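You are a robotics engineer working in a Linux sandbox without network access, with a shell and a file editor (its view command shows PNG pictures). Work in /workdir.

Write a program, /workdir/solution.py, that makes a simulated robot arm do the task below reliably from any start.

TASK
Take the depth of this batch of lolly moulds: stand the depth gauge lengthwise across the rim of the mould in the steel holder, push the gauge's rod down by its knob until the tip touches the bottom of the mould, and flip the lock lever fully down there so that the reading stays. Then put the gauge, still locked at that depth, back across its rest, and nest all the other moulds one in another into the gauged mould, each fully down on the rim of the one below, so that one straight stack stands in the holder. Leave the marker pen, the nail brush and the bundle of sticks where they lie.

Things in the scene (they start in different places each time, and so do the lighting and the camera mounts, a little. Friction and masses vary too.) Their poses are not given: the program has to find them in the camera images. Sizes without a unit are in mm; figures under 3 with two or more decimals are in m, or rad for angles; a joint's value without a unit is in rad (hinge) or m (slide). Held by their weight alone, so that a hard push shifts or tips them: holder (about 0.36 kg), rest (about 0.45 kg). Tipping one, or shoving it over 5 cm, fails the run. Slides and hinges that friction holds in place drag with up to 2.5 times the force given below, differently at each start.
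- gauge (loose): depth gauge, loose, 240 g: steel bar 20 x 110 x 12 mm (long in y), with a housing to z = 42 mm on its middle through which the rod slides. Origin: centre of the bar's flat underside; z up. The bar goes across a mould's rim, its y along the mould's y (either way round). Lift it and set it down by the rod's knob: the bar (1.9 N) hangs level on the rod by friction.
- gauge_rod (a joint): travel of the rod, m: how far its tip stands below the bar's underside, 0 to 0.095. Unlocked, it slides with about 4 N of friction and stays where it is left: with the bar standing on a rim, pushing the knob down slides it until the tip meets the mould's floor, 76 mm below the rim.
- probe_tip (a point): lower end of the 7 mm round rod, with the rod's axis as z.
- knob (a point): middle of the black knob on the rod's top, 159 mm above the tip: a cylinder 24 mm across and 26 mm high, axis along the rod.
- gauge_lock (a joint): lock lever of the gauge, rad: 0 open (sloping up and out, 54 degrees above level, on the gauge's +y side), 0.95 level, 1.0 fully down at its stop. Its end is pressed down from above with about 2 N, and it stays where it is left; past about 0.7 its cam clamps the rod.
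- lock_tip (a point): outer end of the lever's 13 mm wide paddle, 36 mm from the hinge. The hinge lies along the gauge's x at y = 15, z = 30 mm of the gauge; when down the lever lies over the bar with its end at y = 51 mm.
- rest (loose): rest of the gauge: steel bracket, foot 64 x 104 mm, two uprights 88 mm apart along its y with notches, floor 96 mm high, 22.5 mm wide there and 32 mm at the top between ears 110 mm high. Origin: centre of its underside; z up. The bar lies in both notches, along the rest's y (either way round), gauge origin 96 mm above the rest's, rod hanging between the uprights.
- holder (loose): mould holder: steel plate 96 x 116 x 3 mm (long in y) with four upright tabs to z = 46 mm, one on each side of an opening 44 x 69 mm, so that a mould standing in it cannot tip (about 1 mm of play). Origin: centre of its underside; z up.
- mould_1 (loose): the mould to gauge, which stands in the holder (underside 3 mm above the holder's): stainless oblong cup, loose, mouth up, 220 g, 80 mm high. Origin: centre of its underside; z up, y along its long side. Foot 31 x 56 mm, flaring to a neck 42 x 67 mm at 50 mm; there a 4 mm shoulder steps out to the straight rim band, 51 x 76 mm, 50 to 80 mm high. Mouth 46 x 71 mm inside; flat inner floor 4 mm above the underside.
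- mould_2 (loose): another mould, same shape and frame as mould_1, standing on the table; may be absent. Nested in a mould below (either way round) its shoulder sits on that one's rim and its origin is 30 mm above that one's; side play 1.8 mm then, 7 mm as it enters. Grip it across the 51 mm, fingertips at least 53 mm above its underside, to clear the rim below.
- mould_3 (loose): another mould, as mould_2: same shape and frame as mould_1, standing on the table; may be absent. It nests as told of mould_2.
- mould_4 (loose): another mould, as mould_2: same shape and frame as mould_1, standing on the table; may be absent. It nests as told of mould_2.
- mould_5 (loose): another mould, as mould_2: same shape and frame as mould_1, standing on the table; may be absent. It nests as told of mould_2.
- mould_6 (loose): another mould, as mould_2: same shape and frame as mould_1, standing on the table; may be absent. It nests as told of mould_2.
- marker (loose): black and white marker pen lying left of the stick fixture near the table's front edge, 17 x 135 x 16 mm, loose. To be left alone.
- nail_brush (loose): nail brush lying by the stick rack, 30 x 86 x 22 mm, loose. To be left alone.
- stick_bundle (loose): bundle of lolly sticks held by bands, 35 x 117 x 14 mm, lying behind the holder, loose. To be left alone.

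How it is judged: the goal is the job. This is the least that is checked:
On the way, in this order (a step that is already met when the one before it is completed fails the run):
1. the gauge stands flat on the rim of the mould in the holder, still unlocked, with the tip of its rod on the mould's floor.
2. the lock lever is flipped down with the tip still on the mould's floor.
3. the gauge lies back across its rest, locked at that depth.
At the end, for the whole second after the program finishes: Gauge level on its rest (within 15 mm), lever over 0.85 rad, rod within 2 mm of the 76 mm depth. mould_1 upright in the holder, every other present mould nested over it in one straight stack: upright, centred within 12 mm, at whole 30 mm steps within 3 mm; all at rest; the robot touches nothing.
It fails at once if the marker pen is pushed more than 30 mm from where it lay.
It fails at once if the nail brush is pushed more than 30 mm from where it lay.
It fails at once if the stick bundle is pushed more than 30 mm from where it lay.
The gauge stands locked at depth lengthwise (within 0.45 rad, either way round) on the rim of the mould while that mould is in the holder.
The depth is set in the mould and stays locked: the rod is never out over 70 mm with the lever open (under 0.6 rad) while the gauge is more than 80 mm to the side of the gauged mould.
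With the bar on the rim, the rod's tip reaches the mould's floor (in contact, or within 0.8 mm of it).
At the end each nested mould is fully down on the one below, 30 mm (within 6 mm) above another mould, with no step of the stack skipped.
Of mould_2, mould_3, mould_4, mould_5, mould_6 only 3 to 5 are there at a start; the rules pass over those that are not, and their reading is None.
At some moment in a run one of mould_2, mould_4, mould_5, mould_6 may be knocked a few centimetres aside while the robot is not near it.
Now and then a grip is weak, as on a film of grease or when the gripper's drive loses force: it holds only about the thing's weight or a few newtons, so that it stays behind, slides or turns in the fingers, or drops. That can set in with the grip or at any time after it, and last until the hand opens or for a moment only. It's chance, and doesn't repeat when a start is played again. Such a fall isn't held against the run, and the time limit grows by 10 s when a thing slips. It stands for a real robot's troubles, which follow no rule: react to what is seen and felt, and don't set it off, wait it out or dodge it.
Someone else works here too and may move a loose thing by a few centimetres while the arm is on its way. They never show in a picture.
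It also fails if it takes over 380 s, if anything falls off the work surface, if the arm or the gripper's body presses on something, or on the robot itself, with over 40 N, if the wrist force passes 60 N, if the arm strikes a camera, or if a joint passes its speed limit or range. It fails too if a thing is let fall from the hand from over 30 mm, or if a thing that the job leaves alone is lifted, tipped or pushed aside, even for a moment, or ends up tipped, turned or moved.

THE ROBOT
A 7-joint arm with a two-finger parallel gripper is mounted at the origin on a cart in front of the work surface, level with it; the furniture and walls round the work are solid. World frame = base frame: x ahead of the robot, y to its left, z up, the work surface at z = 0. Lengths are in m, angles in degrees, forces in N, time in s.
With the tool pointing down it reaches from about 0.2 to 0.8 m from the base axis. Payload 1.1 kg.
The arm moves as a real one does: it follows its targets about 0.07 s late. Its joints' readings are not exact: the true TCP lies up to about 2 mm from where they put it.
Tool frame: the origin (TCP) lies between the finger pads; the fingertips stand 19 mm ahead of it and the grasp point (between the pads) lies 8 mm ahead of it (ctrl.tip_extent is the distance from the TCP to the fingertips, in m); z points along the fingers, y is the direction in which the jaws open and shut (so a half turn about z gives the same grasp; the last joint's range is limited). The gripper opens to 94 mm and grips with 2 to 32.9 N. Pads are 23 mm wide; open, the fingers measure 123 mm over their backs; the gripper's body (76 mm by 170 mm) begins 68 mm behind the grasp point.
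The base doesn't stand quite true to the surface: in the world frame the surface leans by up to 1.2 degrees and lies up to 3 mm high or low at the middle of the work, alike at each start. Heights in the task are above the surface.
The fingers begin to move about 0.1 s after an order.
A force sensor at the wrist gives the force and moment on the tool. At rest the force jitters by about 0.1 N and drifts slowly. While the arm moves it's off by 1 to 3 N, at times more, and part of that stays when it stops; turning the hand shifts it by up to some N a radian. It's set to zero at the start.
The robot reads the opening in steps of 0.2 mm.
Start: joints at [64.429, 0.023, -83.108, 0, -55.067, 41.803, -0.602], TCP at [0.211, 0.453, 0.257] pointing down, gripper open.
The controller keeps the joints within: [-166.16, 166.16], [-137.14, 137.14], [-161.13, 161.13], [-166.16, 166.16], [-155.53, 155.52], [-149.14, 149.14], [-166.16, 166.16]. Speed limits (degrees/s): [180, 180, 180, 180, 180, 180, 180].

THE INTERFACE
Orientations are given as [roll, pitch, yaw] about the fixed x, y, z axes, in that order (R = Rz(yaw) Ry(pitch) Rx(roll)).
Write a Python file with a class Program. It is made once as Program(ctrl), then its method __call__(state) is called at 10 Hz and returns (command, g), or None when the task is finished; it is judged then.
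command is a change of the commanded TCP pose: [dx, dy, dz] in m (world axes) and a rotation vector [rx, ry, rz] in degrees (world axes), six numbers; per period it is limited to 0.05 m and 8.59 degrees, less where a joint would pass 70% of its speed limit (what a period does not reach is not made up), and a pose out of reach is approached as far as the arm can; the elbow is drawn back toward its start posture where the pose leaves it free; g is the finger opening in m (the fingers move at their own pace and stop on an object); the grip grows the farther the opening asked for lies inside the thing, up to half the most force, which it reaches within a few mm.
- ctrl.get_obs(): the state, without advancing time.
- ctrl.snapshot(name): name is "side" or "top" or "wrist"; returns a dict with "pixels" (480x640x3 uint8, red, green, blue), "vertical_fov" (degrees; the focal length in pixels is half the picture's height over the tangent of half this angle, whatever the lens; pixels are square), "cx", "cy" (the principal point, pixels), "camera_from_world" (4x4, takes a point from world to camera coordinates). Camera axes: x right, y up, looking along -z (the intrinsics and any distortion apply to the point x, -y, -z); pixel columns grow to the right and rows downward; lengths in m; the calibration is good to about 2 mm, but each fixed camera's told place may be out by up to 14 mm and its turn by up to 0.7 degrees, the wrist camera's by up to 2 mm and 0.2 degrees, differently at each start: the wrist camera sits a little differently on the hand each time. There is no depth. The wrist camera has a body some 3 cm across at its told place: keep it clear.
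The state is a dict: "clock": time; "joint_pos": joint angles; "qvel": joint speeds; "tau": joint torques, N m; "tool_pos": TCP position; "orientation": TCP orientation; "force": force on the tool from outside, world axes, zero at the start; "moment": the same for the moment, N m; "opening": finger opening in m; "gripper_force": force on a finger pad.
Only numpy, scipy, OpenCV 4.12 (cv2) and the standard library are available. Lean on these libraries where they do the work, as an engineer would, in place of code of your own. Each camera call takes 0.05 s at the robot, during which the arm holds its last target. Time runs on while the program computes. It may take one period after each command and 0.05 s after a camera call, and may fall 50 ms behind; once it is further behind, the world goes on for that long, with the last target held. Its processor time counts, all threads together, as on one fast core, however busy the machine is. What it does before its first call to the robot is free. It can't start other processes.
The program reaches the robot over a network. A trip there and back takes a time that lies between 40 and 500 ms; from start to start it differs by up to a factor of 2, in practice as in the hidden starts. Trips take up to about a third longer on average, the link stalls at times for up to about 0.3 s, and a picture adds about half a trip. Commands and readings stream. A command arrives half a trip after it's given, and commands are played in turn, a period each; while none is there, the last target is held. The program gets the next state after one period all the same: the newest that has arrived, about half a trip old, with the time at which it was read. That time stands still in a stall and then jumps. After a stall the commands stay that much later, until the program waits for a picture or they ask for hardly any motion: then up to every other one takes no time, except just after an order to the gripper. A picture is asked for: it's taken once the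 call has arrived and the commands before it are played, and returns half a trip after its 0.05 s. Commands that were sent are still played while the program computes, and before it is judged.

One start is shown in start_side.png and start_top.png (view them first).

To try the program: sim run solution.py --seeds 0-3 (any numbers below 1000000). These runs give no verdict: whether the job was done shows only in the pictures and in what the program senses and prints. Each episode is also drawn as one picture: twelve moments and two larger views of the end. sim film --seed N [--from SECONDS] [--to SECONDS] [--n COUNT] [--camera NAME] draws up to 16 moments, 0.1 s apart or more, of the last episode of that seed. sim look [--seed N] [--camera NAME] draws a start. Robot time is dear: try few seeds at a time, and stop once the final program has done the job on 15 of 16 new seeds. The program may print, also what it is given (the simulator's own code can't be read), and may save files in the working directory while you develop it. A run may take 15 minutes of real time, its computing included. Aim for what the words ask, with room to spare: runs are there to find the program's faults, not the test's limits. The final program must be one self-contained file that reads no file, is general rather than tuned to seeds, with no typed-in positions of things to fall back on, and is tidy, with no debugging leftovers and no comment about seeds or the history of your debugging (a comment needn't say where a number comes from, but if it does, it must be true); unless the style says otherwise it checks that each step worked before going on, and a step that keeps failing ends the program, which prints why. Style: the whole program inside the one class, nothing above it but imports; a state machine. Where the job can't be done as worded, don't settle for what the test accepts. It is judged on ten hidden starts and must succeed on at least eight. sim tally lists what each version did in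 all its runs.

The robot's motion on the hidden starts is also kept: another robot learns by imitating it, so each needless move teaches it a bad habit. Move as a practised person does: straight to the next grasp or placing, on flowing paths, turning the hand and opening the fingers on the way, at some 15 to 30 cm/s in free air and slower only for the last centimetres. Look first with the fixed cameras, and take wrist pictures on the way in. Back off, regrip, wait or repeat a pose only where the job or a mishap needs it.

View /workdir/start_side.png

View /workdir/start_top.png

```bash
cd /workdir; ls -la; sim --help; sim run --help; sim look --help; sim film --help; nproc; python3 -V
```

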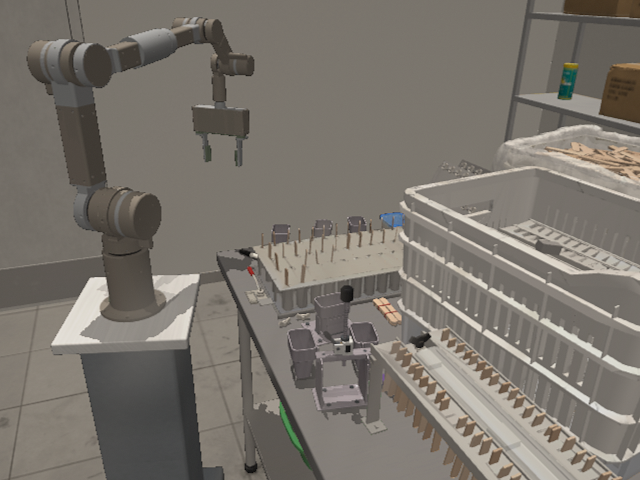

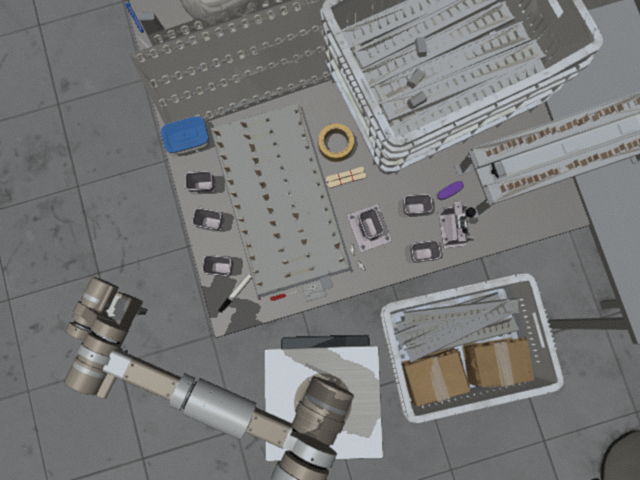

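```text
total 904
drwxr-xr-x  3 agent agent   4096 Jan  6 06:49 .
drwxr-xr-x 23 root  root    4096 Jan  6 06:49 ..
drwxr-xr-x  2 agent agent   4096 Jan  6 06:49 pics
-rw-r--r--  1 agent agent 390343 Jan  1  1970 start_side.png
-rw-r--r--  1 agent agent 518872 Jan  1  1970 start_top.png
usage: sim [-h] {run,look,film,tally} ...

positional arguments:
  {run,look,film,tally}

options:
  -h, --help            show this help message and exit
usage: sim run [-h] [--seeds SEEDS] [--film] program

positional arguments:
  program

options:
  -h, --help     show this help message and exit
  --seeds SEEDS
  --film
usage: sim look [-h] [--seed SEED] [--camera CAMERA]

options:
  -h, --help       show this help message and exit
  --seed SEED
  --camera CAMERA
usage: sim film [-h] [--seed SEED] [--from START] [--to STOP] [--n N]
                [--camera CAMERA]

options:
  -h, --help       show this help message and exit
  --seed SEED
  --from START
  --to STOP
  --n N
  --camera CAMERA
4
Python 3.13.15
```

```bash
cd /workdir; ls pics; sim tally; for s in 0 1 2 3; do sim look --seed $s; done; sim look --seed 0 --camera wrist; ls pics; python3 -c "import cv2,scipy,numpy;print(cv2.__version__,scipy.__version__,numpy.__version__)"; pip list 2>/dev/null
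```

```text
no runs yet
picture: /workdir/pics/look_1.png
picture: /workdir/pics/look_2.png
picture: /workdir/pics/look_3.png
picture: /workdir/pics/look_4.png
picture: /workdir/pics/look_5.png
look_1.png
look_2.png
look_3.png
look_4.png
look_5.png
4.12.0 1.16.1 2.3.5
```

View /workdir/pics/look_1.png

View /workdir/pics/look_2.png

View /workdir/pics/look_5.png

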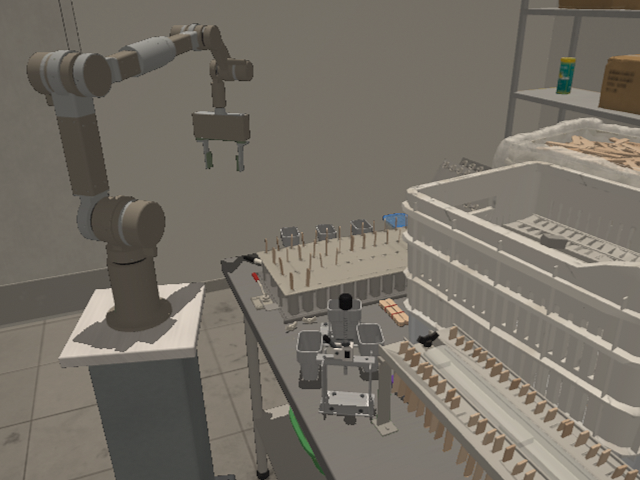

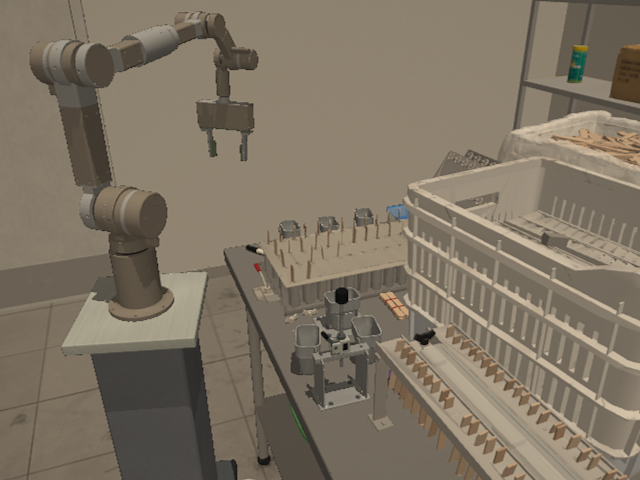

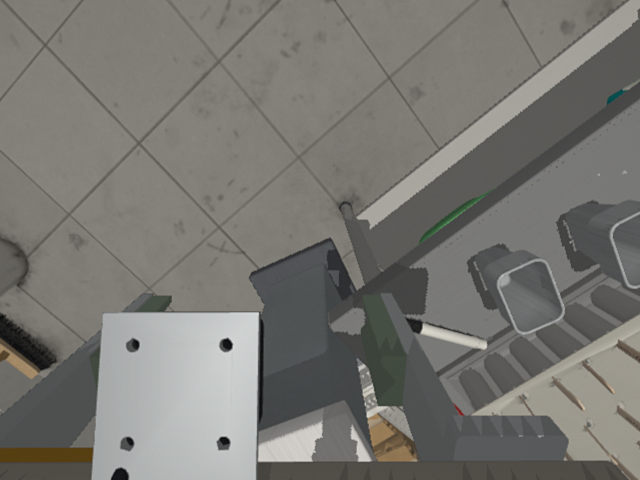

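```bash
cd /workdir; mkdir -p data; cat > cap.py <<'E'
import numpy as np, pickle, time, os
class Program:
    def __init__(s, ctrl):
        s.c=ctrl
    def __call__(s, st):
        d={n:s.c.snapshot(n) for n in ("top","side","wrist")}
        d['st']=st
        i=len([f for f in os.listdir('/workdir/data') if f.startswith('s_')])
        pickle.dump(d,open('/workdir/data/s_%d_%d.pk'%(i,os.getpid()),'wb'))
        np.set_printoptions(precision=4,suppress=True)
        print(st, s.c.tip_extent, [a for a in dir(s.c) if a[0]!='_'])
        for n in ("top","side","wrist"):
            print(n,{k:v for k,v in d[n].items() if k!='pixels'}, np.linalg.inv(d[n]['camera_from_world']))
        return None
E
sim run cap.py --seeds 0-7 | cut -c1-1500 | head -90; ls data
```

```text
seed 0: ran (2.42 s)
  peaks (forces smoothed over 0.04 s; joint_speed as a share of its limit): {'wrist_N': 0.02, 'joint_speed': 0.0}
  printed:
    {'clock': 0.0, 'joint_pos': array([ 64.4281,   0.056 , -83.1654,   0.0052, -55.0797,  41.8011,
            -0.6003]), 'qvel': array([-0.1235, -0.05  , -0.0978, -0.0091,  0.0718,  0.197 ,  0.0148]), 'tau': array([  0.1084, -20.5297,  15.7946,  -0.4119,   1.3338,   0.0037,
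             0.0079]), 'tool_pos': array([0.2109, 0.4529, 0.2567]), 'orientation': array([ 179.9938,   -0.102 , -114.971 ]), 'force': array([0., 0., 0.]), 'moment': array([-0.0025, -0.0016, -0.0038]), 'gripper_force': 0.0, 'opening': 0.09405} 0.019 ['PlanningError', 'get_obs', 'snapshot', 'tip_extent']
    top {'vertical_fov': 43.86331743580583, 'cx': 323.42043959808854, 'cy': 231.44260115249523, 'camera_from_world': array([[-0.0031, -1.    , -0.0017, -0.0153],
           [ 0.9838, -0.0033,  0.1793, -0.5051],
           [-0.1793, -0.0012,  0.9838, -1.6439],
           [ 0.    ,  0.    ,  0.    ,  1.    ]])} [[-0.0031  0.9838 -0.1793  0.2021]
     [-1.     -0.0033 -0.0012 -0.0189]
     [-0.0017  0.1793  0.9838  1.7078]
     [ 0.      0.      0.      1.    ]]
    side {'vertical_fov': 47.62907550534912, 'cx': 322.9908392457435, 'cy': 249.81069860306314, 'camera_from_world': array([[ 0.9932, -0.1147, -0.0188, -0.4572],
           [ 0.0647,  0.4112,  0.9093, -0.1645],
           [-0.0965, -0.9043,  0.4158, -1.3697],
           [ 0.    ,  0.    ,  0.    ,  1.    ]])} [[ 0.9932  0.0647 -0.0965  0.3325]
     [-0.1147  0.4112 -0.9043 -1.2235]
     [-0.0188  0.9093  0.4158  0.7104]
     [ 0.      0.      0.      1.    ]]
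    wrist {'vertical_fov': 70.67867658125665, 'cx': 314.24094618652913, 'cy': 245.97165744405137, 'camera_from_world': array([[ 0.9064, -0.4223, -0.0009, -0.0228],
           [ 0.4024,  0.8643, -0.3017, -0.4364],
           [ 0.1282,  0.2731,  0.9534, -0.5489],
           [ 0.    ,  0.    ,  0.    ,  1.    ]])} [[ 0.9064  0.4024  0.1282  0.2667]
     [-0.4223  0.8643  0.2731  0.5175]
     [-0.0009 -0.3017  0.9534  0.3916]
     [ 0.      0.      0.      1.    ]]
seed 1: ran (2.43 s)
  peaks (forces smoothed over 0.04 s; joint_speed as a share of its limit): {'wrist_N': 0.02, 'joint_speed': 0.0}
  printed:
    {'clock': 0.0, 'joint_pos': array([ 64.429 ,   0.0567, -83.1665,   0.0043, -55.0794,  41.8033,
            -0.6019]), 'qvel': array([-0.1046, -0.0018,  0.1498,  0.1032,  0.0881,  0.0985,  0.052 ]), 'tau': array([  0.1096, -20.5211,  15.7988,  -0.4016,   1.3415,   0.007 ,
             0.0078]), 'tool_pos': array([0.2109, 0.4529, 0.2567]), 'orientation': array([ 179.9946,   -0.106 , -114.9686]), 'force': array([0., 0., 0.]), 'moment': array([ 0.0038, -0.0086,  0.0025]), 'gripper_force': 0.0, 'opening': 0.09405} 0.019 ['PlanningError', 'get_obs', 'snapshot', 'tip_extent']
    top {'vertical_fov': 43.86331743580583, 'cx': 323.42043959808854, 'cy': 231.44260115249523, 'camera_from_world': array([[-0.0188, -0.9998, -0.0064, -0.0121],
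           [ 0.987 , -0.0196,  0.1596, -0.4609],
           [-0.1597, -0.0033,  0.9872, -1.6445],
           [ 0.    ,  0.    ,  0.    ,  1.    ]])} [[-0.0188  0.987  -0.1597  0.192 ]
     [-0.9998 -0.0196 -0.0033 -0.0266]
     [-0.0064  0.1596  0.9872  1.6969]
     [ 0.      0.      0.      1.    ]]
    side {'vertical_fov': 47.62907550534912, 'cx': 322.9908392457435, 'cy': 249.81069860306314, 'camera_from_world': array([[ 0.9949, -0.1009, -0.0047, -0.4679],
           [ 0.0496,  0.4469,  0.8932, -0.1288],
           [-0.088 , -0.8889,  0.4496, -1.3834],
           [ 0.    ,  0.    ,  0.    ,  1.    ]])} [[ 0.9949  0.0496 -0.088   0.3501]
     [-0.1009  0.4469 -0.8889 -1.2194]
     [-0.0047  0.8932  0.4496  0.7348]
     [ 0.      0.      0.      1.    ]]
    wrist {'vertical_fov': 70.67867658125665, 'cx': 314.24094618652913, 'cy': 245.97165744405137, 'camera_from_world': array([[ 0.9064, -0.4223, -0.0009, -0.0229],
           [ 0.4024,  0.8643, -0.3017, -0.4364],
           [ 0.1282,  0.2731,  0.9534, -0.5489],
           [ 0.    ,  0.    ,  0.    ,  1.    ]])} [[ 0.9064  0.4024  0.1282  0.2667]
     [-0.4223  0.8643  0.2731  0.5175]
     [-0.0009 -0.3017  0.9534  0.3916]
     [ 0.      0.      0.      1.    ]]
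seed 2: ran (2.53 s)
  peaks (forces smoothed over 0.04 s; joint_speed as a share of its limit): {'wrist_N': 0.02, 'joint_speed': 0.0}
  printed:
    {'clock': 0.0, 'joint_pos': array([ 64.4301,   0.0568, -83.166 ,   0.0051, -55.0804,  41.804 ,
            -0.6014]), 'qvel': array([ 0.0872,  0.05  ,  0.0875, -0.1037,  0.072 ,  0.0323,  0.0119]), 'tau': array([  0.1083, -20.529 ,  15.7858,  -0.412 ,   1.3361,   0.0042,
            -0.0015]), 'tool_pos': array([0.2108, 0.4529, 0.2567]), 'orientation': array([ 179.9938,   -0.1071, -114.9679]), 'force': array([0., 0., 0.]), 'moment': array([ 0.0009,  0.0049, -0.0027]), 'gripper_force': 0.0, 'opening': 0.09405} 0.019 ['PlanningError', 'get_obs', 'snapshot', 'tip_extent']
    top {'vertical_fov': 43.86331743580583, 'cx': 323.42043959808854, 'cy': 231.44260115249523, 'camera_from_world': array([[-0.0302, -0.9995, -0.0132, -0.0096],
           [ 0.9832, -0.0321,  0.1796, -0.4947],
           [-0.18  , -0.0075,  0.9836, -1.6732],
           [ 0.    ,  0.    ,  0.    ,  1.    ]])} [[-0.0302  0.9832 -0.18    0.185 ]
     [-0.9995 -0.0321 -0.0075 -0.0381]
     [-0.0132  0.1796  0.9836  1.7346]
     [ 0.      0.      0.      1.    ]]
    side {'vertical_fov': 47.62907550534912, 'cx': 322.9908392457435, 'cy': 249.81069860306314, 'camera_from_world': array([[ 0.9944, -0.1058, -0.0032, -0.4822],
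           [ 0.0464,  0.4087,  0.9115, -0.1847],
           [-0.0952, -0.9065,  0.4113, -1.3723],
           [ 0.    ,  0.    ,  0.    ,  1.    ]])} [[ 0.9944  0.0464 -0.0952  0.3575]
     [-0.1058  0.4087 -0.9065 -1.2195]
     [-0.0032  0.9115  0.4113  0.7313]
     [ 0.      0.      0.      1.    ]]
    wrist {'vertical_fov': 70.67867658125665, 'cx': 314.24094618652913, 'cy': 245.97165744405137, 'camera_from_world': array([[ 0.9064, -0.4223, -0.0009, -0.0229],
           [ 0.4024,  0.8643, -0.3017, -0.4364],
           [ 0.1282,  0.2731,  0.9534, -0.5489],
           [ 0.    ,  0.    ,  0.    ,  1.    ]])} [[ 0.9064  0.4024  0.1282  0.2667]
     [-0.4223  0.8643  0.2731  0.5174]
     [-0.0009 -0.3017  0.9534  0.3916]
     [ 0.      0.      0.      1.    ]]
seed 3: ran (2.68 s)
  peaks (forces smoothed over 0.04 s; joint_speed as a share of its limit): {'wrist_N': 0.02, 'joint_speed': 0.0}
  printed:
    {'clock': 0.0, 'joint_pos': array([ 64.4293,   0.0566, -83.1668,   0.005 , -55.0783,  41.8029,
            -0.6011]), 'qvel': array([ 0.0194,  0.0757, -0.0159, -0.0735,  0.0091, -0.079 , -0.0051]), 'tau': array([  0.1171, -20.5253,  15.7904,  -0.4199,   1.3359,   0.0093,
             0.0096]), 'tool_pos': array([0.2108, 0.4529, 0.2567]), 'orientation': array([ 179.994 ,   -0.1046, -114.969 ]), 'force': array([0., 0., 0.]), 'moment': array([-0.0025, -0.0035, -0.0053]), 'gripper_force': 0.0, 'opening': 0.09405} 0.019 ['PlanningError', 'get_obs', 'snapshot', 'tip_extent']
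    top {'vertical_fov': 43.86331743580583, 'cx': 323.42043959808854, 'cy': 231.44260115249523, 'camera_from_world': array([[-0.012 , -0.9999, -0.0024, -0.0313],
           [ 0.9862, -0.0123,  0.1653, -0.4827],
           [-0.1653, -0.0004,  0.9862, -1.6712],
s_0_948.pk
s_1_953.pk
s_2_944.pk
s_3_945.pk
s_4_978.pk
s_5_981.pk
s_6_984.pk
s_7_987.pk
```

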